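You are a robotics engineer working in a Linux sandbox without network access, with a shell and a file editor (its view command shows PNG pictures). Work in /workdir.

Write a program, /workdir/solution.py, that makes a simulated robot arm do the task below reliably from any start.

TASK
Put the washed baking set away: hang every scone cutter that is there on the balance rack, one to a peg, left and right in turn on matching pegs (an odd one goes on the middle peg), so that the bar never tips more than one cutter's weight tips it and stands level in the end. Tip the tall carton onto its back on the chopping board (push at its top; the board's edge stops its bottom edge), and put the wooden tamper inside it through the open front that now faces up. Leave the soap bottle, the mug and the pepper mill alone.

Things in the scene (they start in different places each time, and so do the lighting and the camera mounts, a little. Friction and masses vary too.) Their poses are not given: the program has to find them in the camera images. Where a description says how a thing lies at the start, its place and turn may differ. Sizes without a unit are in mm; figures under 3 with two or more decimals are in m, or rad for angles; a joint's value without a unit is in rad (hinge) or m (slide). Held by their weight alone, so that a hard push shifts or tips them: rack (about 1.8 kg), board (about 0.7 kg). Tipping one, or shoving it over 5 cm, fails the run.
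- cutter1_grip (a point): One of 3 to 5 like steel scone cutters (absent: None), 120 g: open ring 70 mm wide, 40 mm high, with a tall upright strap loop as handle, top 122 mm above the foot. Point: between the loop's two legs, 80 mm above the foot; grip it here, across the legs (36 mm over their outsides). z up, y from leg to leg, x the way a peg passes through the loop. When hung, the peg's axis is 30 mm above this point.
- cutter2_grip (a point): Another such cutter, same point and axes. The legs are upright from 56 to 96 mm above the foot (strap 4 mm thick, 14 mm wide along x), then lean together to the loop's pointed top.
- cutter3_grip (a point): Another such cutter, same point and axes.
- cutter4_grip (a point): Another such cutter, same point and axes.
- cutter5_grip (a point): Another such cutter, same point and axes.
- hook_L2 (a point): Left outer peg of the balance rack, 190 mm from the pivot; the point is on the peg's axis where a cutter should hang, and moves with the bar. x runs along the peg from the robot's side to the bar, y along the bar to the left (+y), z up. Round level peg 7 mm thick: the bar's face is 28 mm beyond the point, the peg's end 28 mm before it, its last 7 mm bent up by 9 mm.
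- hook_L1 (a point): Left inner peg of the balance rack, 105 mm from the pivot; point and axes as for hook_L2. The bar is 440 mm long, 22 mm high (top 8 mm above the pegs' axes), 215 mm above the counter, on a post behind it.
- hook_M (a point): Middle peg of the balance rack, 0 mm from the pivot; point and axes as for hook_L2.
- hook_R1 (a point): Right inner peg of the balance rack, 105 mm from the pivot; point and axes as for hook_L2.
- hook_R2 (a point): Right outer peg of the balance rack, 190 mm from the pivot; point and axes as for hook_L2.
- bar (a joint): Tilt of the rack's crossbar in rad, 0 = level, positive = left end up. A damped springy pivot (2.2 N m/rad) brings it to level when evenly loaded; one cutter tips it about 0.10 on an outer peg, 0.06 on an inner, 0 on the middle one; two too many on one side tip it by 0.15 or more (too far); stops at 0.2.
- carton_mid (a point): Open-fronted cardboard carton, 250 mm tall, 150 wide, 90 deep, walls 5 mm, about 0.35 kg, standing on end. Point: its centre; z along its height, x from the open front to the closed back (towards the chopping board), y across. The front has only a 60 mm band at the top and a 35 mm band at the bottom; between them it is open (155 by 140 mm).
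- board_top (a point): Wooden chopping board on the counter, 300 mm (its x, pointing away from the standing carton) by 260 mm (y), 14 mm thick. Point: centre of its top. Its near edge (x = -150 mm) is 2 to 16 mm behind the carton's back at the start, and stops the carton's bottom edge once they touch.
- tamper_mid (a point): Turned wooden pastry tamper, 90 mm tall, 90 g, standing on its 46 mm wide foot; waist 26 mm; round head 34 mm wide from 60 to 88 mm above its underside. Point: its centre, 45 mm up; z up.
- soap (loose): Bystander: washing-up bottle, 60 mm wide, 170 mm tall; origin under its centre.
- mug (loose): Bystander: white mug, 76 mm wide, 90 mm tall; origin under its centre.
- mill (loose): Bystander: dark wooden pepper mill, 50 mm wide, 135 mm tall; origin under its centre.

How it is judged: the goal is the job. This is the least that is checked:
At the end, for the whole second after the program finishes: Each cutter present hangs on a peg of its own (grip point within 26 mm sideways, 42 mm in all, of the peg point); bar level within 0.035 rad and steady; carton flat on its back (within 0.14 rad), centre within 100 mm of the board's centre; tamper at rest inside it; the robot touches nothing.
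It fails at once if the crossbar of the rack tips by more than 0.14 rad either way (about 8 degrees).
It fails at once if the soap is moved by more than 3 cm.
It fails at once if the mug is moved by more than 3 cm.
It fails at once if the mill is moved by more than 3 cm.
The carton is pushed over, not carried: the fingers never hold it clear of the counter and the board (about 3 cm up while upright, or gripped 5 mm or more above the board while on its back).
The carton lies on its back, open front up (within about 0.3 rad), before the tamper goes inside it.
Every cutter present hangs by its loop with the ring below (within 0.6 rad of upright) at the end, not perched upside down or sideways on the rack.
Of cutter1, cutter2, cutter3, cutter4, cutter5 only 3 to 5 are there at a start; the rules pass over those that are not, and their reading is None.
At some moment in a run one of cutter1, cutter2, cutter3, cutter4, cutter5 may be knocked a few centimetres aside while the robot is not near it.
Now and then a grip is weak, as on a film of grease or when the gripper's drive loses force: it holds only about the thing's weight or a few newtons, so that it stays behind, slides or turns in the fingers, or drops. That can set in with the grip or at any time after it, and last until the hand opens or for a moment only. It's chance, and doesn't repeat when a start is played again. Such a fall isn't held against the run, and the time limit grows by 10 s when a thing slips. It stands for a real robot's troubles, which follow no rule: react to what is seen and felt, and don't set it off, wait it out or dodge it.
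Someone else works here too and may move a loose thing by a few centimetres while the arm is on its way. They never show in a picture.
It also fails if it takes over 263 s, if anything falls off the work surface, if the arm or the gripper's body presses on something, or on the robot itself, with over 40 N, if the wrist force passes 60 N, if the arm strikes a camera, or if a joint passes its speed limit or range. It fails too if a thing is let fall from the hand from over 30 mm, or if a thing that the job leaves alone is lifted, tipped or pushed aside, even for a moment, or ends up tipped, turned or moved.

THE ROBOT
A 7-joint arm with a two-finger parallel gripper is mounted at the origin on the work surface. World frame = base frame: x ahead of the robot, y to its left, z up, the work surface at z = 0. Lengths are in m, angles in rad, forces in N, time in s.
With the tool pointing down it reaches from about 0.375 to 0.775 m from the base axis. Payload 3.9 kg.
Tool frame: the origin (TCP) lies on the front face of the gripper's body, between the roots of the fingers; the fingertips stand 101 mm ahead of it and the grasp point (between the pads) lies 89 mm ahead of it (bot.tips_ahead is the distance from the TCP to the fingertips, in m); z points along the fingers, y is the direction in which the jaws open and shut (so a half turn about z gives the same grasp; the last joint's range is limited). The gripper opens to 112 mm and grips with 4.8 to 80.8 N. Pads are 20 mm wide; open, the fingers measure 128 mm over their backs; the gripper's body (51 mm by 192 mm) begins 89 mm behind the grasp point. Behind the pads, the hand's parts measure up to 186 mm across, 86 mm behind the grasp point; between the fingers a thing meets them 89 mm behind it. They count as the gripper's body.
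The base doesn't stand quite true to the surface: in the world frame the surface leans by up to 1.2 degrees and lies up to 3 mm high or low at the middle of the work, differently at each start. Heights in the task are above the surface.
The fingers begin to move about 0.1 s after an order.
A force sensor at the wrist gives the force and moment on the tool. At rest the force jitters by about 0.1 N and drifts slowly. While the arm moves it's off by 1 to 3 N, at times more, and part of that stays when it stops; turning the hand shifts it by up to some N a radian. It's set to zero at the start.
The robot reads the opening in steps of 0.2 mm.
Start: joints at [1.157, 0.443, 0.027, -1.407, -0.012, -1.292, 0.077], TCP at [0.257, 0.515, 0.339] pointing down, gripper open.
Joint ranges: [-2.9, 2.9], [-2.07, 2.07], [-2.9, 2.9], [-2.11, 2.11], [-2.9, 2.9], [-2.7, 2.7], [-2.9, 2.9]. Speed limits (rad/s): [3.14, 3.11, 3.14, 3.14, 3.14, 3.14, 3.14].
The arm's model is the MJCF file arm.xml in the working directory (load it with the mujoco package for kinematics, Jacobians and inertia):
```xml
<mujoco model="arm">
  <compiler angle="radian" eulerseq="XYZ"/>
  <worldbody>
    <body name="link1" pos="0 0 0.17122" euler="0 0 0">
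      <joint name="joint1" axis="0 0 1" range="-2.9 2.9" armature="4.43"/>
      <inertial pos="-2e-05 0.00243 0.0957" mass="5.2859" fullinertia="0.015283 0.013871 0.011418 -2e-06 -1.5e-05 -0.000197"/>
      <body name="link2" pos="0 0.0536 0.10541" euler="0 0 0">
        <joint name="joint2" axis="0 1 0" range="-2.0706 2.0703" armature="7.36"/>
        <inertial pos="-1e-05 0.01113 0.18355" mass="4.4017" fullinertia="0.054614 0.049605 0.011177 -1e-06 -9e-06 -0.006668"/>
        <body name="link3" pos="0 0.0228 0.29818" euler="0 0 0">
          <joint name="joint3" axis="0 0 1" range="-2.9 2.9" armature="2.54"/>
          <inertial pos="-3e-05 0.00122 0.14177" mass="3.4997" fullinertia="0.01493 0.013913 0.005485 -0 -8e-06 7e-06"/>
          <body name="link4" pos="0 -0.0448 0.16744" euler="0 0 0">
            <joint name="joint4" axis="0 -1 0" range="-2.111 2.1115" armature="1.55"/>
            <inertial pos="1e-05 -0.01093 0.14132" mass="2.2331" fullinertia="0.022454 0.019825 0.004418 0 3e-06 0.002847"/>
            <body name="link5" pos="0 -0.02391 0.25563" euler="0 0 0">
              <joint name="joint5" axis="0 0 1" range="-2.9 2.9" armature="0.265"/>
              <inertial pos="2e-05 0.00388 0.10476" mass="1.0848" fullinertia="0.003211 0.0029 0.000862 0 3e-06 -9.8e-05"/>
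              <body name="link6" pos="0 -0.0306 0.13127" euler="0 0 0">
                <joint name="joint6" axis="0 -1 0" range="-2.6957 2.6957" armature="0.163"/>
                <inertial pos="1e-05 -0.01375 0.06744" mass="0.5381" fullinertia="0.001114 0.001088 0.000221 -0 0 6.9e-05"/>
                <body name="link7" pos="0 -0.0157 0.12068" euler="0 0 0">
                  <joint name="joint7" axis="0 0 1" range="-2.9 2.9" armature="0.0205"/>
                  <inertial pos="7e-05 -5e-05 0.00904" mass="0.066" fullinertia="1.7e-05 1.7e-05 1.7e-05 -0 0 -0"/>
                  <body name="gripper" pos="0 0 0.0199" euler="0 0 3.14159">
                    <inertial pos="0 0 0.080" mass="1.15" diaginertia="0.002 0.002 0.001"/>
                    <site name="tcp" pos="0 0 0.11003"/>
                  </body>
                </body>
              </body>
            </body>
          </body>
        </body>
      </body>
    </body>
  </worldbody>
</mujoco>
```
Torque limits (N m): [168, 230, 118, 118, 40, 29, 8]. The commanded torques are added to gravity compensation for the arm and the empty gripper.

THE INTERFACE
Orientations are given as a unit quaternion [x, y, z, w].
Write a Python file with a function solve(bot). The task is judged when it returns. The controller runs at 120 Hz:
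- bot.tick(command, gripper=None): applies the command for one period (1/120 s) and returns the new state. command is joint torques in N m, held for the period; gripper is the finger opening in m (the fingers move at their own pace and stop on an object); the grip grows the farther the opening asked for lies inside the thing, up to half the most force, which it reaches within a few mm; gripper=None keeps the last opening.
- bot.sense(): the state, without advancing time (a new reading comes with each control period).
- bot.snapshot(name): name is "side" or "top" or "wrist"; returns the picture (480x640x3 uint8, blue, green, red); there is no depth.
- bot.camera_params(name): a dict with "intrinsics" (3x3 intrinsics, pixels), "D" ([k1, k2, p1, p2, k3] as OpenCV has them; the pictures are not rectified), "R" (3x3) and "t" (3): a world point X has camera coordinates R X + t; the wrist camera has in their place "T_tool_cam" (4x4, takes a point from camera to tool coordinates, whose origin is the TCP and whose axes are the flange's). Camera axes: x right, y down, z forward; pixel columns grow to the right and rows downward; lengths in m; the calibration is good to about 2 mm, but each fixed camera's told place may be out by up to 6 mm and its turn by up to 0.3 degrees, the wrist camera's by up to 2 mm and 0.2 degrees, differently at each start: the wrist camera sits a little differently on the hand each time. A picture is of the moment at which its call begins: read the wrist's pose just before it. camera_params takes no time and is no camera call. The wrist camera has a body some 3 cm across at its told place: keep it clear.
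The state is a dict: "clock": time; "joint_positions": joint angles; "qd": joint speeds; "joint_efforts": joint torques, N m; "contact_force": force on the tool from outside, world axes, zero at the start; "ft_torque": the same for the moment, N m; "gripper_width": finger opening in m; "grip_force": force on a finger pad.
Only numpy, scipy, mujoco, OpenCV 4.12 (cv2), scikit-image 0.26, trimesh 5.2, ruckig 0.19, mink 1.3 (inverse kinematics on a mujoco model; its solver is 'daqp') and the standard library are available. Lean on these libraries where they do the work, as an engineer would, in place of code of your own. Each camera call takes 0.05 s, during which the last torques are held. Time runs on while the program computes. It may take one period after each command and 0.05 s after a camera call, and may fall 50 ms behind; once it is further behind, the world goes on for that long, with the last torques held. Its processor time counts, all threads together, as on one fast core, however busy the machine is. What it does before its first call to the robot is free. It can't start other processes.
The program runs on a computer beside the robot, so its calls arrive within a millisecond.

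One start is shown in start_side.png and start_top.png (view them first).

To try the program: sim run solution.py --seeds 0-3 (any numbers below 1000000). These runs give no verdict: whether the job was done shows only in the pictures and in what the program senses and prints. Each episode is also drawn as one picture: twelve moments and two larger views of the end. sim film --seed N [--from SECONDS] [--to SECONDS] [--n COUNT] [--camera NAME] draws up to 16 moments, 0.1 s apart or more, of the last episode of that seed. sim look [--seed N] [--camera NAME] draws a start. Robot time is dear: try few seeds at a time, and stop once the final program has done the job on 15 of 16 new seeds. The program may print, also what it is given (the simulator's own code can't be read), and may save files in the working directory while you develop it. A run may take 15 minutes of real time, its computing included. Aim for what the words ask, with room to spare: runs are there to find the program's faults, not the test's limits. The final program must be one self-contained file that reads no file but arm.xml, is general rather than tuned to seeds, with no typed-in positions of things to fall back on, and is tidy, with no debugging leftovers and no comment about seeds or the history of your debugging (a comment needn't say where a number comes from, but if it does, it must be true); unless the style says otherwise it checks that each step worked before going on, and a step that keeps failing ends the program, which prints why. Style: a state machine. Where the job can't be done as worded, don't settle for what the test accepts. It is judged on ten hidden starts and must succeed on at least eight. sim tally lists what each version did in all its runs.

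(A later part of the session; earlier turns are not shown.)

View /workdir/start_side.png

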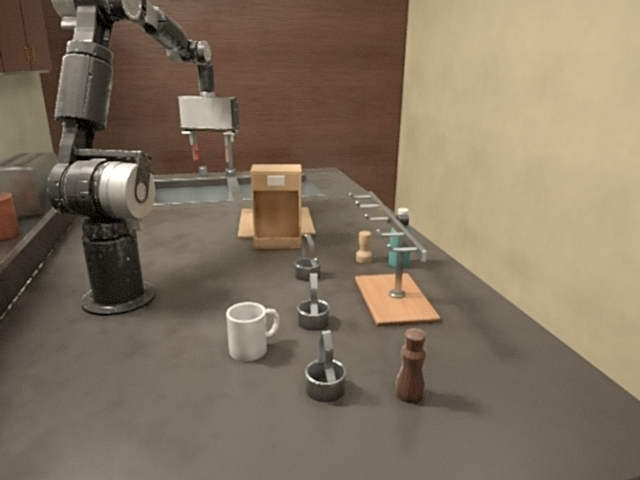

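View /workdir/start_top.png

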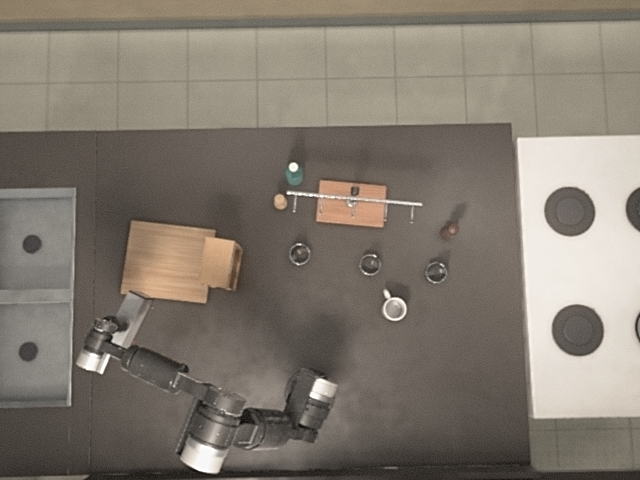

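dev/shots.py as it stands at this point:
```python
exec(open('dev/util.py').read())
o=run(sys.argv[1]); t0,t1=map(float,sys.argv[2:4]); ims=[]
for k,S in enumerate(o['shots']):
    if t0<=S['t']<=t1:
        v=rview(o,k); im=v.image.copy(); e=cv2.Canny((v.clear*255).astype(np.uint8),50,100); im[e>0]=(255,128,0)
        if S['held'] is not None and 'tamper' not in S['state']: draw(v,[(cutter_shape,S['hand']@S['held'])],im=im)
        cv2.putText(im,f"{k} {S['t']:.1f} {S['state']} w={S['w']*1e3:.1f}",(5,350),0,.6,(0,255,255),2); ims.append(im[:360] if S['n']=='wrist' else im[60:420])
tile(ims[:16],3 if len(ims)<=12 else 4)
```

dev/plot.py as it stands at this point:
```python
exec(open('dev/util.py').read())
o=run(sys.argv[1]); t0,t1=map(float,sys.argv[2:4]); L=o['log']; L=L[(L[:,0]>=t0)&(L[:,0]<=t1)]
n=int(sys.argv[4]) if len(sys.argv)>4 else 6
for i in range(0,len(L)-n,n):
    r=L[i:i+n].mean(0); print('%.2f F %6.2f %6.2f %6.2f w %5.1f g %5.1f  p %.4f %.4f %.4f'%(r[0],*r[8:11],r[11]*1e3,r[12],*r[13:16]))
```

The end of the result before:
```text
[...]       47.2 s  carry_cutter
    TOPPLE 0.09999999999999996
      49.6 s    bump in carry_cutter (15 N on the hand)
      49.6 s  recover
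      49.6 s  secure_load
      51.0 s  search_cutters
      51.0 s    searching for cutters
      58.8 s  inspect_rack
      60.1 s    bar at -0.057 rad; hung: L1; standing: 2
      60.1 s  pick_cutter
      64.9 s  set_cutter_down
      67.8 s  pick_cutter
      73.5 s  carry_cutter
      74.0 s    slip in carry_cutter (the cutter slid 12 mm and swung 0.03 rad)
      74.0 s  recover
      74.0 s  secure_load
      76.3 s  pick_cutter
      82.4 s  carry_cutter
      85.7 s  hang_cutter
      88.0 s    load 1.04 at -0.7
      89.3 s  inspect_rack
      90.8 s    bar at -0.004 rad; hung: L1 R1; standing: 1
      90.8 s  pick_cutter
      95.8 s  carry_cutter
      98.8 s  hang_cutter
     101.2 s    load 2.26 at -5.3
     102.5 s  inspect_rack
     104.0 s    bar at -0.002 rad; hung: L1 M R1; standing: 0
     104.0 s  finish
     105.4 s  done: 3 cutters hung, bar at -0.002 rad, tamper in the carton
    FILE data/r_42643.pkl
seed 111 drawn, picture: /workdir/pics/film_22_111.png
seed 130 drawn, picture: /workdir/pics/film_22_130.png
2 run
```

```bash
cd /workdir && cat > dev/peaks.py <<'P'
exec(open('dev/util.py').read())
for s in sys.argv[1:]:
    o=run(s); L=o['log']; F=norm(cv2.blur(L[:,8:11],(1,5)),axis=1); out=[]
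    while F.max()>6:
        i=F.argmax(); t=L[i,0]; out.append('%.1fs %s %.0fN'%(t,[n for tt,n in o['said'] if tt<=t][-1],F[i])); F[np.abs(L[:,0]-t)<1.5]=0
    print(s,*out,sep=' | ')
P
python3 dev/peaks.py 130 111; python3 dev/plot.py 111 98.8 102 10;  python3 dev/plot.py 111 37.2 40.5 10; python3 dev/shots.py 111 84 106
```

View /workdir/m.png

```text
130 | 76.1s inspect_rack 19N | 60.6s set_cutter_down 11N | 25.5s stow_tamper 9N
111 | 49.7s secure_load 20N | 66.3s set_cutter_down 19N | 24.2s stow_tamper 11N | 53.4s search_cutters 9N | 101.0s hang_cutter 8N | 29.9s pick_cutter 6N
99.02 F  -1.39  -2.26  -1.46 w  35.8 g  40.4  p 0.4859 -0.2563 0.2124
99.19 F  -1.90  -2.33  -0.76 w  35.8 g  40.4  p 0.4876 -0.2565 0.2124
99.27 F  -1.89  -2.29  -0.33 w  35.8 g  40.4  p 0.4930 -0.2574 0.2125
99.35 F  -1.79  -2.21  -0.99 w  35.8 g  40.4  p 0.5020 -0.2589 0.2127
99.44 F  -1.53  -2.65  -1.00 w  35.8 g  40.4  p 0.5126 -0.2606 0.2130
99.52 F  -0.87  -2.04  -1.23 w  35.8 g  40.4  p 0.5233 -0.2623 0.2132
99.60 F  -1.71  -1.87  -1.66 w  35.8 g  40.4  p 0.5340 -0.2640 0.2135
99.69 F  -2.51  -1.89  -1.64 w  35.8 g  40.4  p 0.5447 -0.2657 0.2137
99.77 F  -1.50  -2.09  -1.28 w  35.8 g  40.4  p 0.5548 -0.2673 0.2140
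99.85 F  -0.89  -2.64  -1.59 w  35.8 g  40.4  p 0.5619 -0.2685 0.2141
99.94 F  -0.79  -2.46  -1.24 w  35.8 g  40.4  p 0.5653 -0.2690 0.2142
100.02 F  -1.33  -2.23  -0.94 w  35.8 g  40.4  p 0.5658 -0.2691 0.2142
100.10 F  -1.20  -2.12  -1.09 w  35.8 g  40.4  p 0.5658 -0.2691 0.2142
100.19 F  -1.23  -2.09  -1.19 w  35.8 g  40.4  p 0.5658 -0.2691 0.2142
100.27 F  -1.22  -1.99  -1.10 w  35.8 g  40.4  p 0.5658 -0.2691 0.2140
100.35 F  -1.06  -2.00  -0.95 w  35.8 g  40.4  p 0.5658 -0.2691 0.2126
100.44 F  -1.50  -2.15  -1.13 w  35.8 g  40.4  p 0.5658 -0.2691 0.2099
100.52 F  -1.51  -2.05  -1.06 w  35.8 g  40.4  p 0.5658 -0.2691 0.2070
100.60 F  -1.10  -2.20  -0.92 w  35.8 g  40.4  p 0.5658 -0.2691 0.2041
100.69 F  -1.16  -2.43  -0.73 w  35.8 g  40.4  p 0.5658 -0.2691 0.2012
100.77 F  -0.83  -2.64  -0.97 w  35.8 g  40.4  p 0.5658 -0.2691 0.1983
100.85 F  -1.00  -2.75  -0.89 w  35.8 g  40.4  p 0.5658 -0.2691 0.1953
100.94 F  -1.56  -5.77   1.42 w  35.8 g  40.4  p 0.5658 -0.2691 0.1925
101.02 F  -1.65  -5.61   1.19 w  35.8 g  40.4  p 0.5658 -0.2691 0.1916
101.10 F  -1.73  -5.49   1.08 w  35.8 g  40.4  p 0.5658 -0.2691 0.1916
101.19 F  -1.68  -5.45   1.05 w  35.8 g  40.4  p 0.5658 -0.2691 0.1916
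101.27 F  -1.65  -5.41   1.06 w  35.8 g  40.4  p 0.5658 -0.2691 0.1916
101.40 F  -1.76  -5.74   1.06 w  35.8 g  40.4  p 0.5658 -0.2691 0.1916
101.49 F  -1.09  -3.82   0.45 w  37.3 g   9.5  p 0.5658 -0.2691 0.1916
101.57 F  -0.90  -2.37   0.03 w  45.0 g   0.0  p 0.5658 -0.2691 0.1916
101.65 F  -1.19  -2.33   0.18 w  54.8 g   0.0  p 0.5658 -0.2691 0.1916
101.74 F  -1.23  -2.33   0.20 w  60.6 g   0.0  p 0.5658 -0.2691 0.1916
101.82 F  -1.22  -2.36   0.20 w  61.7 g   0.0  p 0.5658 -0.2691 0.1916
101.90 F  -1.07  -2.38   0.22 w  62.0 g   0.0  p 0.5658 -0.2691 0.1916
37.26 F  -1.07  -2.00  -0.85 w  35.8 g  40.4  p 0.5030 -0.1523 0.2150
37.37 F  -1.81  -1.93  -1.23 w  35.8 g  40.4  p 0.5040 -0.1524 0.2150
37.45 F  -1.93  -1.99  -1.65 w  35.8 g  40.4  p 0.5082 -0.1531 0.2150
37.54 F  -1.31  -2.40  -0.83 w  35.8 g  40.4  p 0.5162 -0.1545 0.2150
37.62 F  -0.85  -2.68  -1.46 w  35.8 g  40.4  p 0.5266 -0.1562 0.2150
37.70 F  -1.26  -2.04  -1.28 w  35.8 g  40.4  p 0.5373 -0.1580 0.2149
37.79 F  -1.44  -2.10  -0.13 w  35.8 g  40.4  p 0.5480 -0.1597 0.2149
37.87 F  -1.69  -1.61  -0.19 w  35.8 g  40.4  p 0.5587 -0.1615 0.2149
37.95 F  -1.42  -2.17  -1.14 w  35.8 g  40.4  p 0.5692 -0.1632 0.2149
38.04 F  -0.32  -2.70  -0.34 w  35.8 g  40.4  p 0.5774 -0.1646 0.2149
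38.12 F  -0.71  -2.55  -0.96 w  35.8 g  40.4  p 0.5818 -0.1653 0.2149
38.20 F  -0.75  -2.07  -0.63 w  35.8 g  40.4  p 0.5829 -0.1655 0.2149
38.29 F  -0.97  -1.92  -0.83 w  35.8 g  40.4  p 0.5829 -0.1655 0.2149
38.37 F  -0.95  -1.96  -0.67 w  35.8 g  40.4  p 0.5829 -0.1655 0.2149
38.45 F  -1.05  -1.87  -0.65 w  35.8 g  40.4  p 0.5829 -0.1655 0.2148
38.54 F  -1.54  -2.01  -0.13 w  35.8 g  40.4  p 0.5829 -0.1655 0.2138
38.62 F  -1.21  -1.82  -0.44 w  35.8 g  40.4  p 0.5829 -0.1655 0.2114
38.70 F  -1.00  -1.84  -0.53 w  35.8 g  40.4  p 0.5829 -0.1655 0.2085
38.79 F  -0.74  -1.47  -0.30 w  35.8 g  40.4  p 0.5829 -0.1655 0.2056
38.87 F  -1.08  -2.02  -0.65 w  35.8 g  40.4  p 0.5829 -0.1655 0.2027
38.95 F  -1.10  -2.18  -0.58 w  35.8 g  40.4  p 0.5829 -0.1655 0.1998
39.04 F  -1.01  -2.43  -0.40 w  35.8 g  40.4  p 0.5829 -0.1655 0.1969
39.12 F  -1.44  -3.13   0.54 w  35.8 g  40.4  p 0.5829 -0.1655 0.1939
39.20 F  -0.79  -4.11   0.73 w  35.8 g  40.4  p 0.5829 -0.1655 0.1910
39.29 F  -1.30  -4.87   0.97 w  35.8 g  40.4  p 0.5829 -0.1655 0.1881
39.37 F  -1.28  -5.08   0.91 w  35.8 g  40.4  p 0.5829 -0.1655 0.1859
39.45 F  -1.59  -4.88   1.07 w  35.8 g  40.4  p 0.5829 -0.1655 0.1858
39.54 F  -1.56  -4.77   1.18 w  35.8 g  40.4  p 0.5829 -0.1655 0.1858
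39.62 F  -1.47  -4.76   1.23 w  35.8 g  40.4  p 0.5829 -0.1655 0.1858
39.73 F  -1.43  -4.69   1.25 w  35.8 g  40.4  p 0.5829 -0.1655 0.1858
39.84 F  -1.67  -4.79   0.84 w  35.9 g  29.6  p 0.5829 -0.1655 0.1858
39.92 F  -1.18  -2.05   0.05 w  40.6 g   0.1  p 0.5829 -0.1655 0.1858
40.00 F  -0.92  -2.22   0.35 w  49.8 g   0.0  p 0.5829 -0.1655 0.1858
40.09 F  -0.94  -2.13   0.51 w  58.6 g   0.0  p 0.5829 -0.1655 0.1858
40.17 F  -0.87  -2.13   0.43 w  61.4 g   0.0  p 0.5829 -0.1655 0.1858
40.25 F  -0.92  -2.09   0.45 w  61.9 g   0.0  p 0.5829 -0.1655 0.1858
40.34 F  -0.53  -2.17   0.04 w  62.0 g   0.0  p 0.5829 -0.1655 0.1861
40.42 F  -0.23  -2.05  -0.99 w  62.0 g   0.0  p 0.5821 -0.1654 0.1895
```

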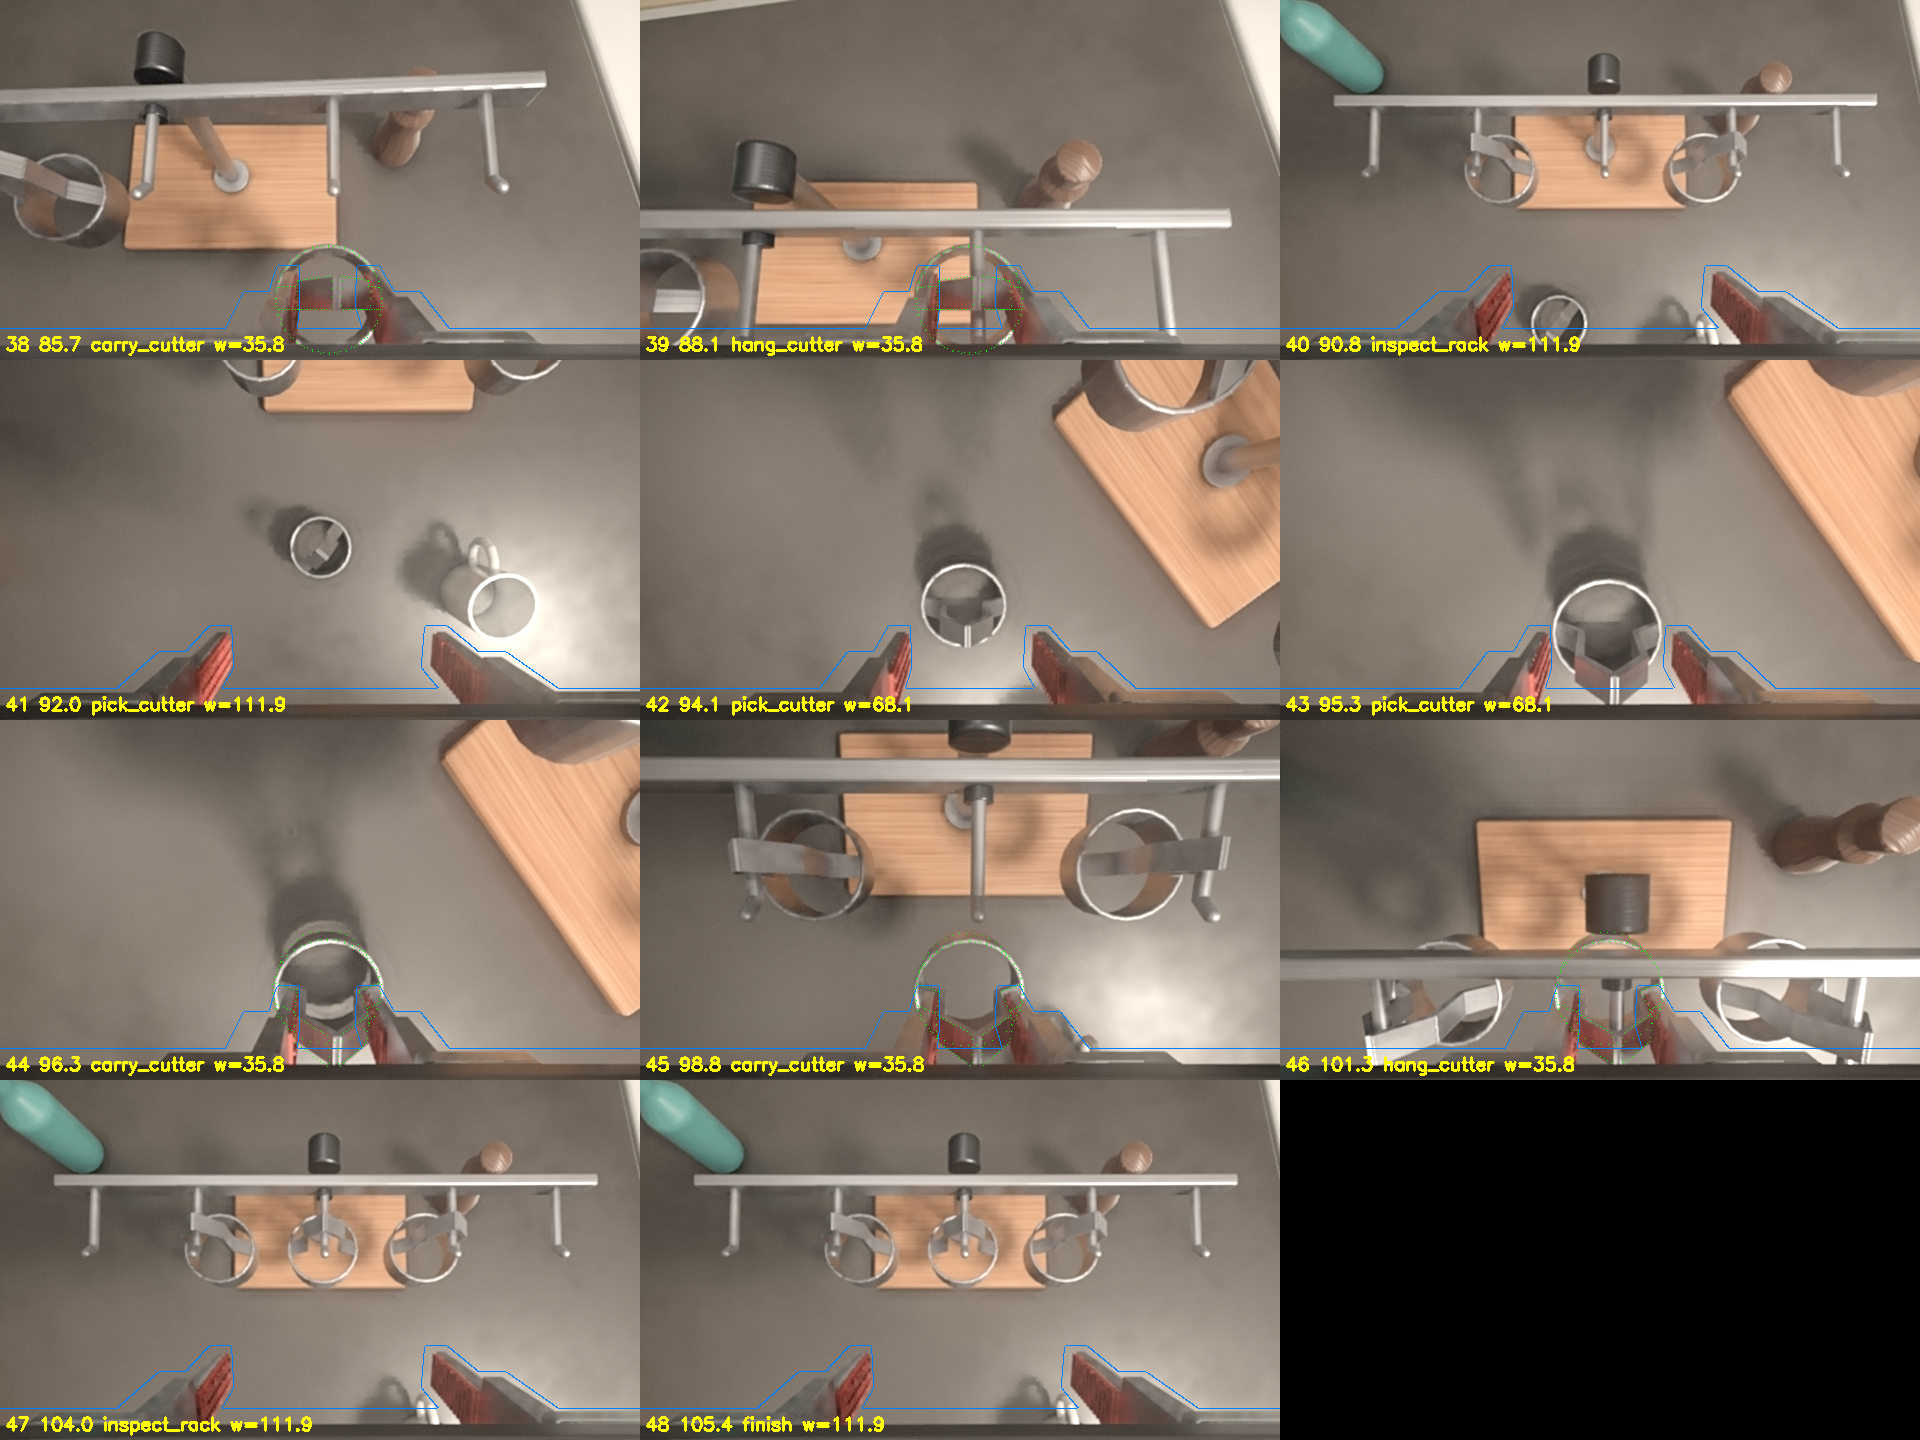

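```bash
cd /workdir && python3 dev/plot.py 130 74.2 77.5 8; echo; python3 dev/plot.py 111 52.8 54 8; echo; python3 dev/plot.py 111 65.5 67.2 6; python3 dev/shots.py 130 52 81
```

View /workdir/m.png

```text
74.23 F  -0.62   0.61  -2.44 w  62.0 g   0.0  p 0.3569 -0.3831 0.1722
74.30 F   0.07  -0.19  -0.74 w  62.0 g   0.0  p 0.3569 -0.3831 0.1889
74.36 F  -0.36  -0.46   0.59 w  62.0 g   0.0  p 0.3569 -0.3831 0.2084
74.43 F  -0.54  -2.43   0.15 w  62.0 g   0.0  p 0.3569 -0.3831 0.2284
74.50 F   0.70  -1.06   0.55 w  62.0 g   0.0  p 0.3569 -0.3831 0.2481
74.56 F  -0.97  -0.38   1.00 w  62.0 g   0.0  p 0.3569 -0.3831 0.2656
74.63 F  -0.86  -0.64   0.22 w  62.0 g   0.0  p 0.3569 -0.3831 0.2785
74.70 F   0.61  -0.47   1.56 w  62.0 g   0.0  p 0.3569 -0.3831 0.2864
74.76 F  -0.56  -0.07   0.43 w  62.0 g   0.0  p 0.3569 -0.3831 0.2895
74.83 F  -0.56  -0.10  -0.74 w  62.0 g   0.0  p 0.3569 -0.3831 0.2900
74.90 F  -0.28  -0.42  -0.93 w  62.0 g   0.0  p 0.3569 -0.3830 0.2900
74.96 F  -0.92  -1.60  -1.63 w  62.2 g   0.0  p 0.3573 -0.3819 0.2901
75.03 F  -1.23  -2.47  -1.31 w  66.0 g   0.0  p 0.3589 -0.3771 0.2906
75.10 F  -0.66  -2.28   0.25 w  73.1 g   0.0  p 0.3622 -0.3671 0.2917
75.16 F  -0.24  -3.42  -0.78 w  81.1 g   0.0  p 0.3674 -0.3516 0.2933
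75.23 F  -0.94  -2.94  -0.90 w  89.4 g   0.0  p 0.3744 -0.3307 0.2954
75.30 F  -0.89   0.25  -0.12 w  97.7 g   0.0  p 0.3829 -0.3051 0.2981
75.36 F  -0.72  -1.47   1.07 w 105.9 g   0.0  p 0.3922 -0.2771 0.3009
75.43 F  -1.55  -2.29   1.05 w 110.4 g   0.0  p 0.4016 -0.2488 0.3039
75.50 F  -2.34  -1.28  -0.08 w 111.6 g   0.0  p 0.4111 -0.2204 0.3068
75.56 F  -1.03  -0.02  -0.38 w 111.9 g   0.0  p 0.4205 -0.1921 0.3097
75.63 F  -1.55   0.14  -0.58 w 111.9 g   0.0  p 0.4297 -0.1645 0.3126
75.70 F  -2.16  -1.04  -0.52 w 111.9 g   0.0  p 0.4380 -0.1397 0.3151
75.76 F  -1.93  -0.81  -0.83 w 111.9 g   0.0  p 0.4445 -0.1200 0.3172
75.83 F  -0.98  -1.63  -1.65 w 111.9 g   0.0  p 0.4492 -0.1058 0.3186
75.90 F   0.22  -0.75  -1.52 w 111.9 g   0.0  p 0.4522 -0.0970 0.3195
75.96 F  -0.60  -0.53  -0.17 w 111.9 g   0.0  p 0.4534 -0.0933 0.3199
76.03 F  -5.48  -2.09   1.41 w 111.9 g   0.0  p 0.4536 -0.0926 0.3200
76.10 F   3.46  13.75  -0.25 w 111.9 g   0.0  p 0.4537 -0.0926 0.3200
76.21 F  -2.24  -6.23  -1.03 w 111.9 g   0.0  p 0.4537 -0.0926 0.3200
76.41 F  -5.35  -5.38  -1.18 w 111.9 g   0.0  p 0.4536 -0.0928 0.3200
76.48 F  -1.30   5.00  -1.28 w 111.9 g   0.0  p 0.4535 -0.0951 0.3196
76.55 F  -2.54   2.61  -0.75 w 111.9 g   0.0  p 0.4533 -0.1021 0.3185
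76.61 F  -3.08   1.91  -0.35 w 111.9 g   0.0  p 0.4527 -0.1147 0.3166
76.68 F  -2.29   2.67  -1.20 w 111.9 g   0.0  p 0.4520 -0.1330 0.3138
76.75 F  -1.87   1.76  -0.44 w 111.9 g   0.0  p 0.4510 -0.1568 0.3102
76.81 F  -5.18   0.18   0.38 w 111.9 g   0.0  p 0.4498 -0.1841 0.3060
76.88 F  -3.90  -0.65  -0.29 w 111.9 g   0.0  p 0.4487 -0.2121 0.3017
76.95 F  -2.51  -0.63   1.11 w 111.9 g   0.0  p 0.4476 -0.2378 0.2978
77.01 F  -3.75  -0.71   0.16 w 111.9 g   0.0  p 0.4467 -0.2587 0.2946
77.08 F  -2.61  -1.10  -0.58 w 111.9 g   0.0  p 0.4461 -0.2739 0.2922
77.15 F  -1.71  -1.24  -0.66 w 111.9 g   0.0  p 0.4457 -0.2834 0.2908
77.21 F  -1.66  -0.79   0.19 w 111.9 g   0.0  p 0.4455 -0.2875 0.2901
77.28 F  -2.00  -0.41   0.00 w 111.9 g   0.0  p 0.4455 -0.2884 0.2900
77.35 F  -2.32  -0.19   0.00 w 111.9 g   0.0  p 0.4455 -0.2884 0.2900

52.83 F   1.84  -2.61  -0.56 w  62.0 g   0.0  p 0.3513 -0.0505 0.3002
52.90 F   0.94  -2.42  -0.53 w  62.0 g   0.0  p 0.3464 -0.0210 0.3013
52.96 F   0.20  -0.79   0.82 w  62.0 g   0.0  p 0.3414 0.0086 0.3023
53.03 F   1.64  -0.81   1.33 w  62.0 g   0.0  p 0.3364 0.0382 0.3033
53.10 F   1.86  -0.45   1.46 w  62.0 g   0.0  p 0.3315 0.0677 0.3044
53.16 F   0.60  -0.25  -0.01 w  62.0 g   0.0  p 0.3265 0.0973 0.3054
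53.23 F   0.86  -0.59   0.30 w  62.0 g   0.0  p 0.3215 0.1269 0.3064
53.30 F  -0.39   0.62   0.81 w  62.0 g   0.0  p 0.3166 0.1564 0.3075
53.36 F  -2.14   3.00  -2.68 w  62.0 g   0.0  p 0.3116 0.1860 0.3085
53.43 F  -1.09   1.87   1.11 w  62.0 g   0.0  p 0.3066 0.2156 0.3095
53.50 F  -0.82   0.38   0.53 w  62.0 g   0.0  p 0.3017 0.2451 0.3106
53.56 F   0.91   0.05   0.15 w  62.0 g   0.0  p 0.2967 0.2747 0.3116
53.63 F   1.24  -0.19  -0.46 w  62.0 g   0.0  p 0.2918 0.3043 0.3126
53.70 F   0.04  -0.48   1.02 w  62.0 g   0.0  p 0.2868 0.3338 0.3137
53.76 F  -0.04   1.26  -0.36 w  62.0 g   0.0  p 0.2818 0.3634 0.3147
53.83 F   0.16   1.09  -0.37 w  62.0 g   0.0  p 0.2769 0.3930 0.3158
53.90 F  -0.31   0.47  -0.31 w  62.0 g   0.0  p 0.2719 0.4224 0.3168
53.96 F   0.83   0.50   0.29 w  62.0 g   0.0  p 0.2672 0.4504 0.3178

65.52 F  -1.20  -1.36  -0.64 w  13.5 g  40.4  p 0.4973 -0.2822 0.1250
65.57 F  -0.69  -1.10  -0.74 w  13.5 g  40.4  p 0.4924 -0.2867 0.1250
65.62 F  -1.52  -1.88  -0.67 w  13.5 g  40.4  p 0.4863 -0.2923 0.1250
65.67 F  -2.57  -1.78  -0.08 w  13.5 g  40.4  p 0.4797 -0.2983 0.1250
65.72 F  -3.76  -3.00   0.09 w  13.5 g  40.4  p 0.4734 -0.3040 0.1250
65.77 F  -3.82  -2.67  -0.24 w  13.5 g  40.4  p 0.4684 -0.3086 0.1250
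65.82 F  -2.91  -2.94   0.10 w  13.5 g  40.4  p 0.4648 -0.3118 0.1250
65.87 F  -2.34  -3.31   0.08 w  13.5 g  40.4  p 0.4628 -0.3137 0.1250
65.92 F  -1.68  -2.64  -0.54 w  13.5 g  40.4  p 0.4620 -0.3144 0.1250
65.97 F  -1.74  -2.38  -0.69 w  13.5 g  40.4  p 0.4619 -0.3145 0.1250
66.02 F  -1.75  -2.29  -0.74 w  13.5 g  40.4  p 0.4619 -0.3145 0.1250
66.07 F  -1.61  -2.78  -0.21 w  13.5 g  40.4  p 0.4619 -0.3145 0.1245
66.12 F  -1.79  -3.02  -0.21 w  13.5 g  40.4  p 0.4619 -0.3145 0.1234
66.17 F  -1.76  -3.17   0.26 w  13.5 g  40.4  p 0.4619 -0.3145 0.1216
66.22 F  -1.36  -2.51  -0.22 w  13.5 g  40.4  p 0.4619 -0.3145 0.1192
66.27 F  -1.29  -1.88  -0.14 w  13.5 g  40.4  p 0.4619 -0.3145 0.1167
66.32 F  -2.71  -0.58   6.68 w  13.5 g  40.4  p 0.4619 -0.3145 0.1145
66.37 F  -3.71  -1.91  17.31 w  13.5 g  40.4  p 0.4619 -0.3145 0.1135
66.42 F  -3.85  -2.32  15.52 w  13.5 g  40.4  p 0.4619 -0.3145 0.1135
66.47 F  -3.81  -2.33  15.54 w  13.5 g  40.4  p 0.4619 -0.3145 0.1135
66.52 F  -2.67  -2.75  11.41 w  13.8 g  23.6  p 0.4619 -0.3145 0.1135
66.57 F  -1.59  -2.21   0.26 w  16.7 g   0.0  p 0.4619 -0.3145 0.1135
66.62 F  -1.61  -2.42   0.59 w  21.8 g   0.0  p 0.4619 -0.3145 0.1135
66.67 F  -1.62  -2.28   0.78 w  27.6 g   0.0  p 0.4619 -0.3145 0.1135
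66.72 F  -1.59  -2.32   0.75 w  33.7 g   0.0  p 0.4619 -0.3145 0.1135
66.77 F  -1.58  -2.41   0.87 w  39.9 g   0.0  p 0.4619 -0.3145 0.1135
66.82 F  -1.49  -2.36   0.81 w  46.1 g   0.0  p 0.4619 -0.3145 0.1135
66.87 F  -1.46  -2.37   0.71 w  52.4 g   0.0  p 0.4619 -0.3145 0.1135
66.92 F  -1.49  -2.37   0.71 w  57.9 g   0.0  p 0.4619 -0.3145 0.1135
66.97 F  -1.50  -2.36   0.68 w  60.6 g   0.0  p 0.4619 -0.3145 0.1135
67.02 F  -1.29  -2.28   0.64 w  61.5 g   0.0  p 0.4619 -0.3145 0.1135
67.07 F  -1.53  -2.21   0.50 w  61.8 g   0.0  p 0.4619 -0.3145 0.1135
67.12 F  -1.64  -2.37   0.51 w  62.0 g   0.0  p 0.4619 -0.3145 0.1135
67.17 F  -1.37  -2.70   0.66 w  62.0 g   0.0  p 0.4619 -0.3145 0.1135
```

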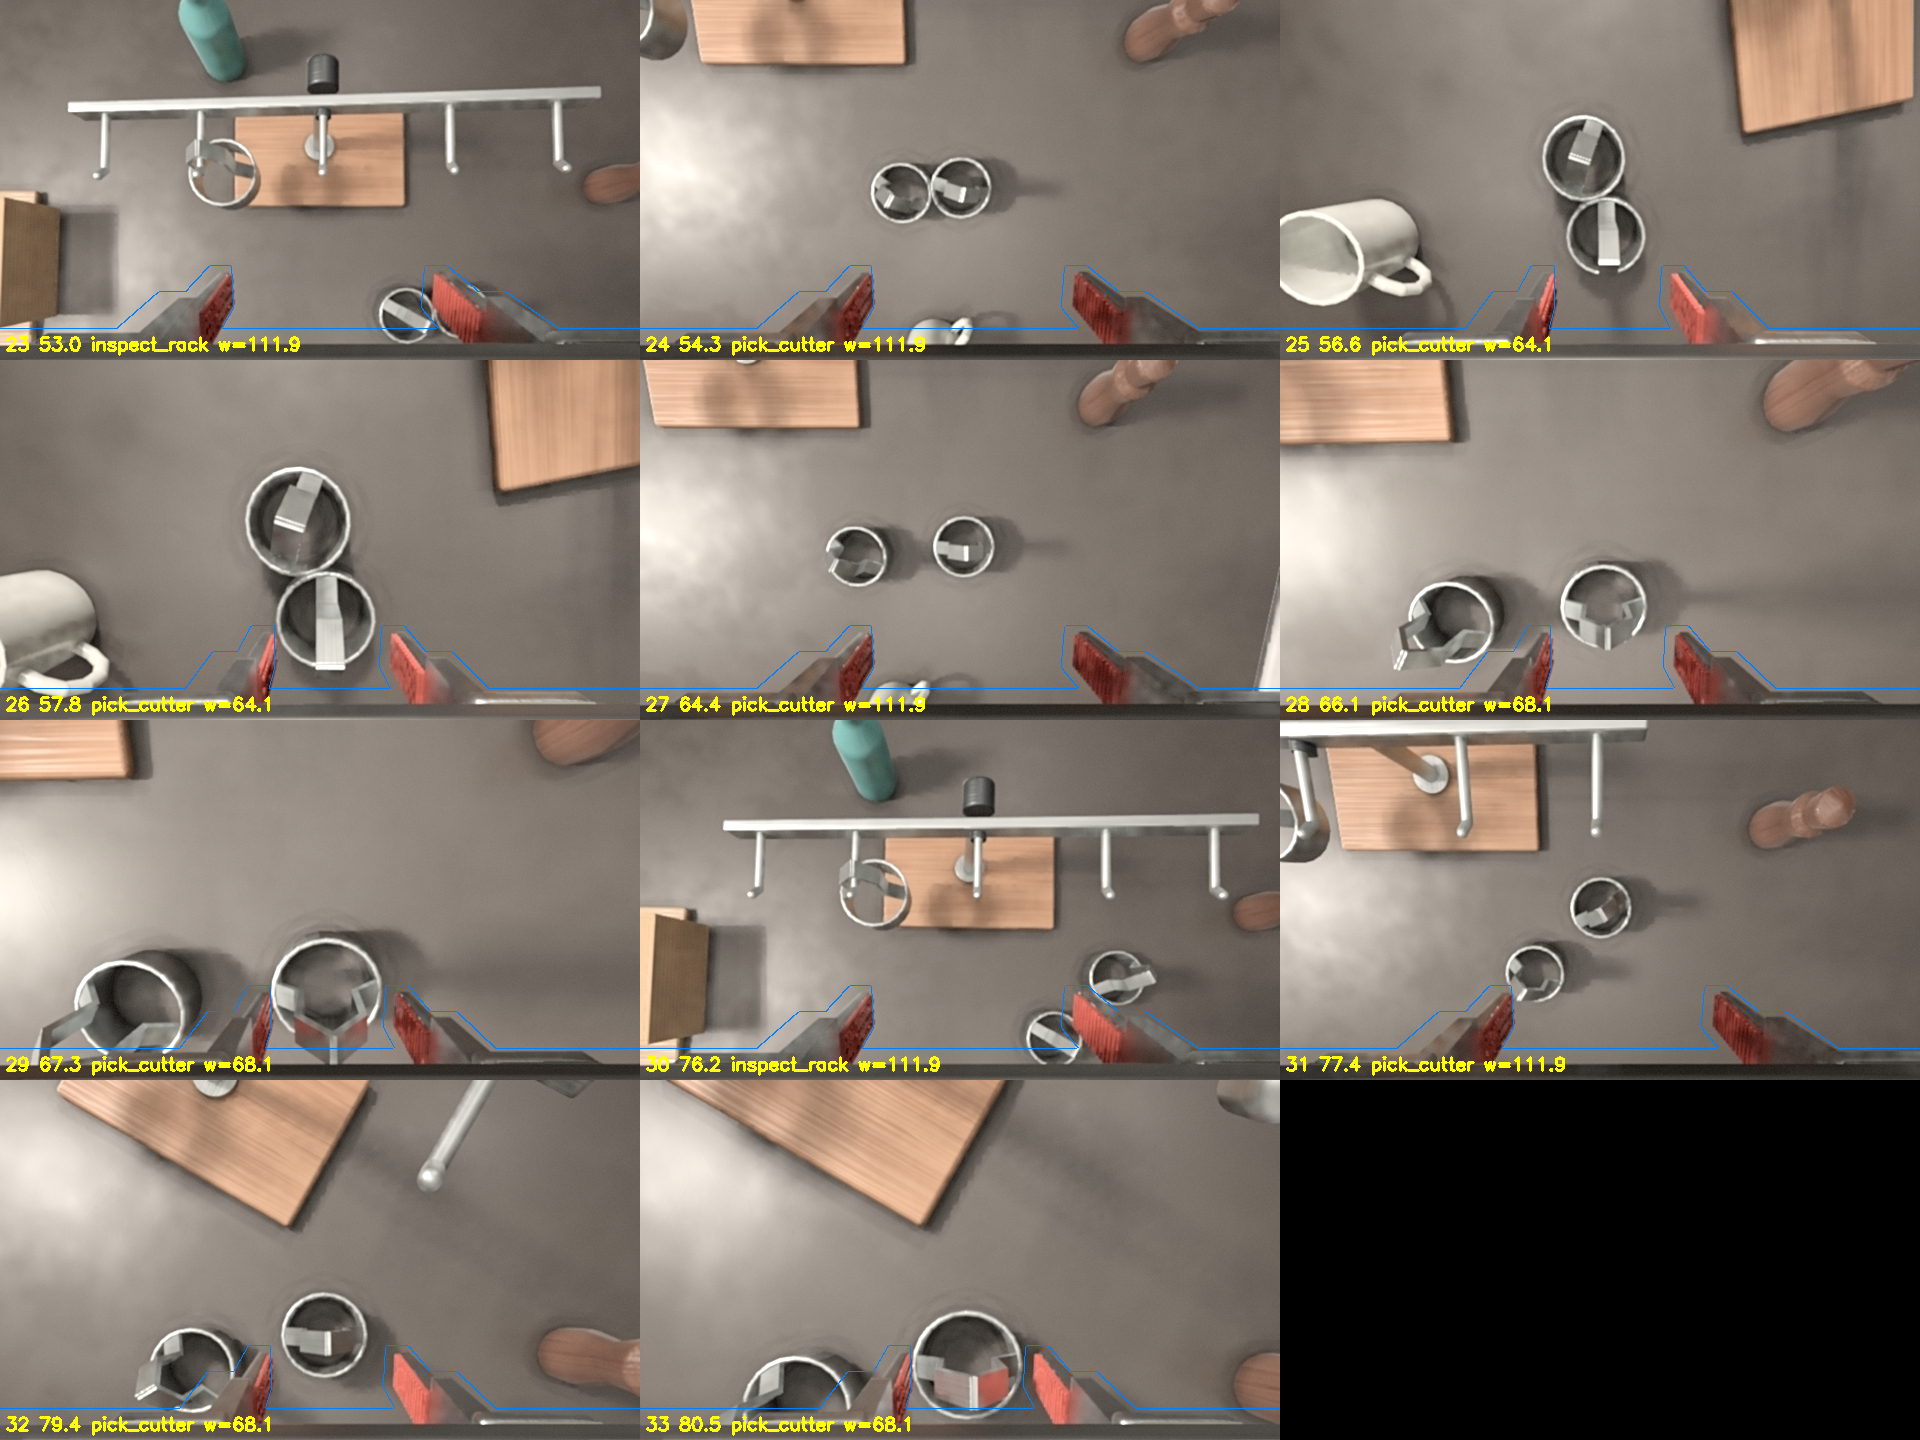

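```bash
cd /workdir && cat > dev/t13.py <<'P'
exec(open('dev/util.py').read())
o=run(sys.argv[1]); t0,t1=map(float,sys.argv[2:4]); L=o['log']; L=L[(L[:,0]>=t0)&(L[:,0]<=t1)]
for r in L[::int(sys.argv[4])]: print('%.2f'%r[0],r[-7:].round(3),((r[1:8]-r[-7:])*1e3).round(0),r[8:11].round(1))
P
python3 dev/t13.py 130 74.8 76.6 5; echo;  python3 dev/t13.py 111 52.3 54 6
```

```text
74.80 [-1.242  0.501  0.    -1.444  0.782 -1.58  -2.073] [ 1.  0. -1. -0.  1.  0. -1.] [-0.4 -0.4 -0.5]
74.84 [-1.242  0.501  0.    -1.444  0.782 -1.58  -2.073] [ 1.  0. -1. -0.  1.  0. -1.] [-0.5 -0.1 -0.3]
74.88 [-1.242  0.501  0.    -1.444  0.782 -1.58  -2.073] [ 1.  0. -1. -0.  1.  0. -1.] [-0.4 -0.2 -0.5]
74.92 [-1.242  0.5   -0.    -1.445  0.782 -1.579 -2.073] [ 1.  0. -0.  0.  1. -0. -1.] [ 0.  -1.4 -1.5]
74.97 [-1.24   0.497 -0.001 -1.449  0.782 -1.576 -2.07 ] [-0.  0.  0.  1.  1. -1. -1.] [-0.8 -1.6 -1.7]
75.01 [-1.234  0.489 -0.003 -1.458  0.782 -1.568 -2.064] [-1.  0.  1.  1.  1. -1. -0.] [-1.4 -2.9 -1.7]
75.05 [-1.224  0.475 -0.007 -1.474  0.781 -1.554 -2.052] [-1. -0.  1.  1. -0. -1.  0.] [-1.1 -1.8 -0.6]
75.09 [-1.209  0.454 -0.012 -1.496  0.779 -1.533 -2.033] [-1. -0.  1.  0. -1. -1.  1.] [-0.4 -2.4  0.9]
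75.13 [-1.189  0.427 -0.017 -1.526  0.775 -1.505 -2.007] [-1. -0.  1.  0. -1. -1.  1.] [-0.1 -2.4 -0.7]
75.17 [-1.164  0.393 -0.022 -1.56   0.77  -1.471 -1.971] [-1. -0.  1.  0. -1. -1.  1.] [-1.1 -4.  -0.9]
75.22 [-1.133  0.353 -0.026 -1.599  0.761 -1.43  -1.924] [-1. -0.  1.  0. -1. -0.  1.] [-0.8 -3.6 -0.6]
75.26 [-1.095  0.307 -0.028 -1.641  0.748 -1.383 -1.863] [-1. -0.  1.  0. -1. -0.  2.] [-2.  -1.4 -1.5]
75.30 [-1.051  0.258 -0.027 -1.684  0.73  -1.332 -1.787] [-0. -0.  0.  0. -1. -0.  2.] [-1.7  0.5  0. ]
75.34 [-1.002  0.208 -0.023 -1.724  0.705 -1.279 -1.699] [-0. -0. -0.  0. -0. -0.  3.] [-1.1 -0.2  1.4]
75.38 [-0.928  0.164 -0.041 -1.755  0.678 -1.23  -1.603] [-9. -0.  9.  0. -0. -0.  3.] [ 0.3 -2.4  2. ]
75.42 [-0.832  0.129 -0.079 -1.78   0.65  -1.185 -1.507] [-7. -0.  7.  0. -0. -0.  3.] [-2.  -2.1  1.2]
75.47 [-0.736  0.098 -0.114 -1.801  0.619 -1.143 -1.411] [-3. -0.  2.  0. -0. -0.  2.] [-1.6 -1.7  0.3]
75.51 [-0.64   0.074 -0.148 -1.817  0.586 -1.106 -1.315] [-0. -0. -0.  0. -0. -0.  2.] [-2.  -1.4 -0.2]
75.55 [-0.544  0.057 -0.182 -1.827  0.552 -1.075 -1.22 ] [ 1. -0. -2.  0. -0. -0.  1.] [-1.6 -0.1  0.4]
75.59 [-0.448  0.047 -0.216 -1.831  0.516 -1.052 -1.124] [ 2. -0. -2.  0. -0. -0.  1.] [-1.6 -0.  -1.6]
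75.63 [-0.353  0.045 -0.252 -1.827  0.481 -1.039 -1.028] [ 2. -0. -2. -0. -0. -0.  1.] [-1.1  0.9 -0.6]
75.67 [-0.257  0.05  -0.291 -1.814  0.444 -1.035 -0.932] [ 2. -0. -2. -0. -0. -0.  1.] [-1.4 -1.4 -0.1]
75.72 [-0.161  0.061 -0.333 -1.794  0.408 -1.039 -0.836] [ 1. -0. -1. -0. -0.  1.  1.] [-2.5 -0.8 -0.2]
75.76 [-0.065  0.076 -0.379 -1.771  0.37  -1.05  -0.74 ] [ 1. -0. -1. -0. -0.  1.  0.] [-2.4 -0.5 -0.9]
75.80 [ 0.031  0.093 -0.427 -1.746  0.332 -1.063 -0.645] [ 1. -0. -1. -0. -0.  1.  0.] [-0.6 -1.3 -1.7]
75.84 [ 0.127  0.108 -0.477 -1.724  0.293 -1.076 -0.549] [ 1. -0. -1. -0. -0.  1.  0.] [-1.5 -1.6 -1. ]
75.88 [ 0.222  0.12  -0.527 -1.708  0.252 -1.082 -0.453] [ 1. -0. -1. -0.  0.  1.  0.] [-0.8 -0.8 -1.8]
75.92 [ 0.318  0.124 -0.576 -1.704  0.208 -1.08  -0.357] [ 0. -0. -0. -0.  0.  0.  0.] [ 1.9  0.1 -1.2]
75.97 [ 0.414  0.119 -0.622 -1.712  0.157 -1.068 -0.261] [ 0. -0. -0.  0. -0. -0.  0.] [0.9 1.4 0.2]
76.01 [ 0.338  0.093 -0.526 -1.727  0.122 -1.065 -0.229] [134.   7. -99.   0. -13.   3.  13.] [ 0.3 -6.4  4.9]
76.05 [ 0.269  0.076 -0.449 -1.739  0.105 -1.065 -0.218] [ 190.    2. -106.   -3.  -23.    3.    5.] [-10.2  -4.8  -3.3]
76.09 [ 0.269  0.076 -0.449 -1.739  0.105 -1.065 -0.218] [128.  -2. -37.  -3. -17.   2.   5.] [-5.5 -3.2 -3.4]
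76.13 [ 0.269  0.076 -0.449 -1.739  0.105 -1.065 -0.218] [55. -2. -4. -3. -7.  1.  5.] [-6.  -8.4 -2.9]
76.17 [ 0.269  0.076 -0.449 -1.739  0.105 -1.065 -0.218] [13. -2.  9. -2. -1.  2.  5.] [-3.6 -1.3 -3.5]
76.40 [ 0.201  0.062 -0.376 -1.75   0.092 -1.065 -0.21 ] [-24.   4. -33.   2.  11.   1.  -2.] [-9.7 -0.1  0.1]
76.44 [ 0.129  0.048 -0.302 -1.761  0.082 -1.066 -0.206] [ -9.   3. -25.   3.  12.   0.  -7.] [-0.6  4.8  0.1]
76.48 [ 0.067  0.041 -0.244 -1.767  0.078 -1.069 -0.208] [-7.  0. -2.  2.  8. -1. -6.] [-0.9  6.8 -0.8]
76.53 [ 0.013  0.039 -0.199 -1.768  0.077 -1.075 -0.217] [-7. -1. 11.  1.  6. -1. -5.] [-3.   2.6 -0.4]
76.57 [-0.036  0.042 -0.165 -1.765  0.078 -1.085 -0.232] [-7. -2. 15.  1.  5. -1. -5.] [-2.9  2.6 -0.2]

52.30 [-1.07   0.229 -0.004 -1.776  0.801 -1.287 -1.912] [-0. -0.  1.  0. -0. -0.  1.] [-0.5 -2.1  1.8]
52.35 [-1.043  0.187 -0.002 -1.817  0.786 -1.268 -1.899] [-0. -0.  0.  0. -0. -0.  1.] [ 0.2 -0.1  1.7]
52.40 [-1.013  0.141  0.002 -1.858  0.769 -1.248 -1.881] [-0. -0. -0.  0. -0. -0.  1.] [ 0.1 -1.5  2.4]
52.45 [-0.98   0.095  0.007 -1.898  0.751 -1.228 -1.857] [-0. -0. -0.  0. -0. -0.  1.] [-1.2 -3.9  4. ]
52.50 [-0.946  0.048  0.015 -1.936  0.733 -1.209 -1.828] [-0. -0. -0.  0. -0. -0.  1.] [ 0.2 -2.2  4.4]
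52.55 [-0.909  0.001  0.024 -1.972  0.713 -1.19  -1.792] [-0. -0. -0.  0. -0. -0.  1.] [ 0.2 -1.9  3.9]
52.60 [-0.869 -0.046  0.036 -2.006  0.693 -1.172 -1.751] [-0. -0. -0.  0. -0. -0.  1.] [-0.7 -2.1  1.4]
52.65 [-0.827 -0.092  0.05  -2.037  0.672 -1.154 -1.703] [-0. -0. -0.  0. -0.  0.  1.] [-0.3  0.3  0.1]
52.70 [-0.783 -0.137  0.067 -2.065  0.651 -1.138 -1.649] [-0. -0. -0.  0. -0.  0.  1.] [-0.7  0.1  1.7]
52.75 [-0.717 -0.177  0.071 -2.086  0.624 -1.122 -1.584] [-13.  -2.  10.  -3.   2.   1.  -0.] [ 3.   9.1 -6.1]
52.80 [-0.602 -0.202  0.038 -2.086  0.582 -1.113 -1.499] [-19.  -1.  11.  -3.   1.   0.   1.] [ 2.  -3.5 -0.4]
52.85 [-0.487 -0.226  0.014 -2.086  0.537 -1.103 -1.405] [-6. -1.  3. -3.  0.  1.  2.] [ 1.5 -2.1 -1.7]
52.90 [-0.372 -0.248 -0.002 -2.086  0.489 -1.092 -1.303] [ 2. -0. -1. -3. -0.  1.  2.] [ 1.  -1.6 -0.7]
52.95 [-0.257 -0.266 -0.012 -2.086  0.439 -1.08  -1.194] [ 5.  0. -3. -2. -0.  1.  2.] [ 0.7 -1.6  0.2]
53.00 [-0.142 -0.282 -0.016 -2.086  0.387 -1.069 -1.08 ] [ 5.  0. -3. -2. -0.  1.  2.] [ 0.3 -0.2  0.9]
53.05 [-0.027 -0.292 -0.018 -2.086  0.335 -1.058 -0.965] [ 5.  0. -3. -1. -0.  1.  2.] [ 1.9 -1.2  1.3]
53.10 [ 0.088 -0.297 -0.02  -2.086  0.284 -1.047 -0.85 ] [ 4.  0. -2. -1. -0.  0.  1.] [ 1.6 -1.1  1.6]
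53.15 [ 0.203 -0.297 -0.021 -2.086  0.232 -1.036 -0.735] [ 3.  0. -2. -1. -0.  0.  1.] [ 2.1  0.7 -0.4]
53.20 [ 0.318 -0.292 -0.023 -2.086  0.18  -1.024 -0.62 ] [ 2. -0. -1. -0. -0.  0.  1.] [-1.  -2.  -0.2]
53.25 [ 0.433 -0.283 -0.027 -2.086  0.127 -1.013 -0.505] [ 2. -0. -1. -0. -0.  0.  1.] [1.6 0.4 1.6]
53.30 [ 0.531 -0.271 -0.019 -2.086  0.077 -1.004 -0.39 ] [ 3. -0. -2. -0. -0.  0.  0.] [0.7 0.5 0.9]
53.35 [ 0.614 -0.255 -0.003 -2.085  0.031 -0.996 -0.283] [ 15.  -0. -10.  -1.  -5.   1.   6.] [ 9.6 -1.4 -5.9]
53.40 [ 0.633 -0.229  0.041 -2.063  0.021 -1.012 -0.231] [ 29.  -1. -13.  -1.  -5.   1.   3.] [-3.5  1.4  0.7]
53.45 [ 0.661 -0.198  0.074 -2.036  0.009 -1.029 -0.179] [ 9. -0. -4.  2. -0.  0. -2.] [0.2 1.2 2.7]
53.50 [ 0.697 -0.163  0.097 -2.004 -0.004 -1.048 -0.131] [-3.  0.  1.  3.  2. -0. -3.] [-1.   0.6  1.1]
53.55 [ 0.737 -0.125  0.111 -1.967 -0.017 -1.069 -0.086] [-7.  0.  3.  3.  2. -0. -3.] [-0.2  0.4  0.5]
53.60 [ 0.781 -0.083  0.118 -1.926 -0.029 -1.093 -0.046] [-8.  0.  3.  2.  2. -0. -3.] [ 1.5 -0.6 -0.5]
53.65 [ 0.826 -0.04   0.12  -1.88  -0.039 -1.118 -0.012] [-7.  0.  3.  2.  1. -0. -3.] [ 1.3 -0.1 -0.6]
53.70 [ 0.87   0.006  0.117 -1.829 -0.046 -1.146  0.016] [-6.  0.  3.  1.  1. -0. -2.] [ 0.3 -0.1  1.6]
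53.75 [ 0.912  0.053  0.113 -1.775 -0.05  -1.175  0.038] [-5. -0.  3.  1.  1. -0. -2.] [-0.7  2.1 -1.4]
53.80 [ 0.952  0.101  0.107 -1.717 -0.052 -1.207  0.056] [-4. -0.  2.  1.  1. -0. -2.] [0.9 1.  0.2]
53.85 [ 0.988  0.151  0.101 -1.655 -0.052 -1.242  0.069] [-3. -0.  2.  1.  0. -0. -2.] [-0.2  1.3  0.1]
53.90 [ 1.021  0.201  0.095 -1.59  -0.05  -1.278  0.079] [-2. -0.  1.  0. -1. -0. -1.] [-0.1  0.3 -1.7]
53.95 [ 1.05   0.25   0.09  -1.523 -0.047 -1.316  0.085] [-1.  0.  1.  0. -1. -0. -1.] [1.4 1.3 0.2]
54.00 [ 1.075  0.295  0.084 -1.459 -0.043 -1.352  0.089] [-1.  0.  1.  0. -1. -0. -1.] [1.5 0.6 1.3]
```

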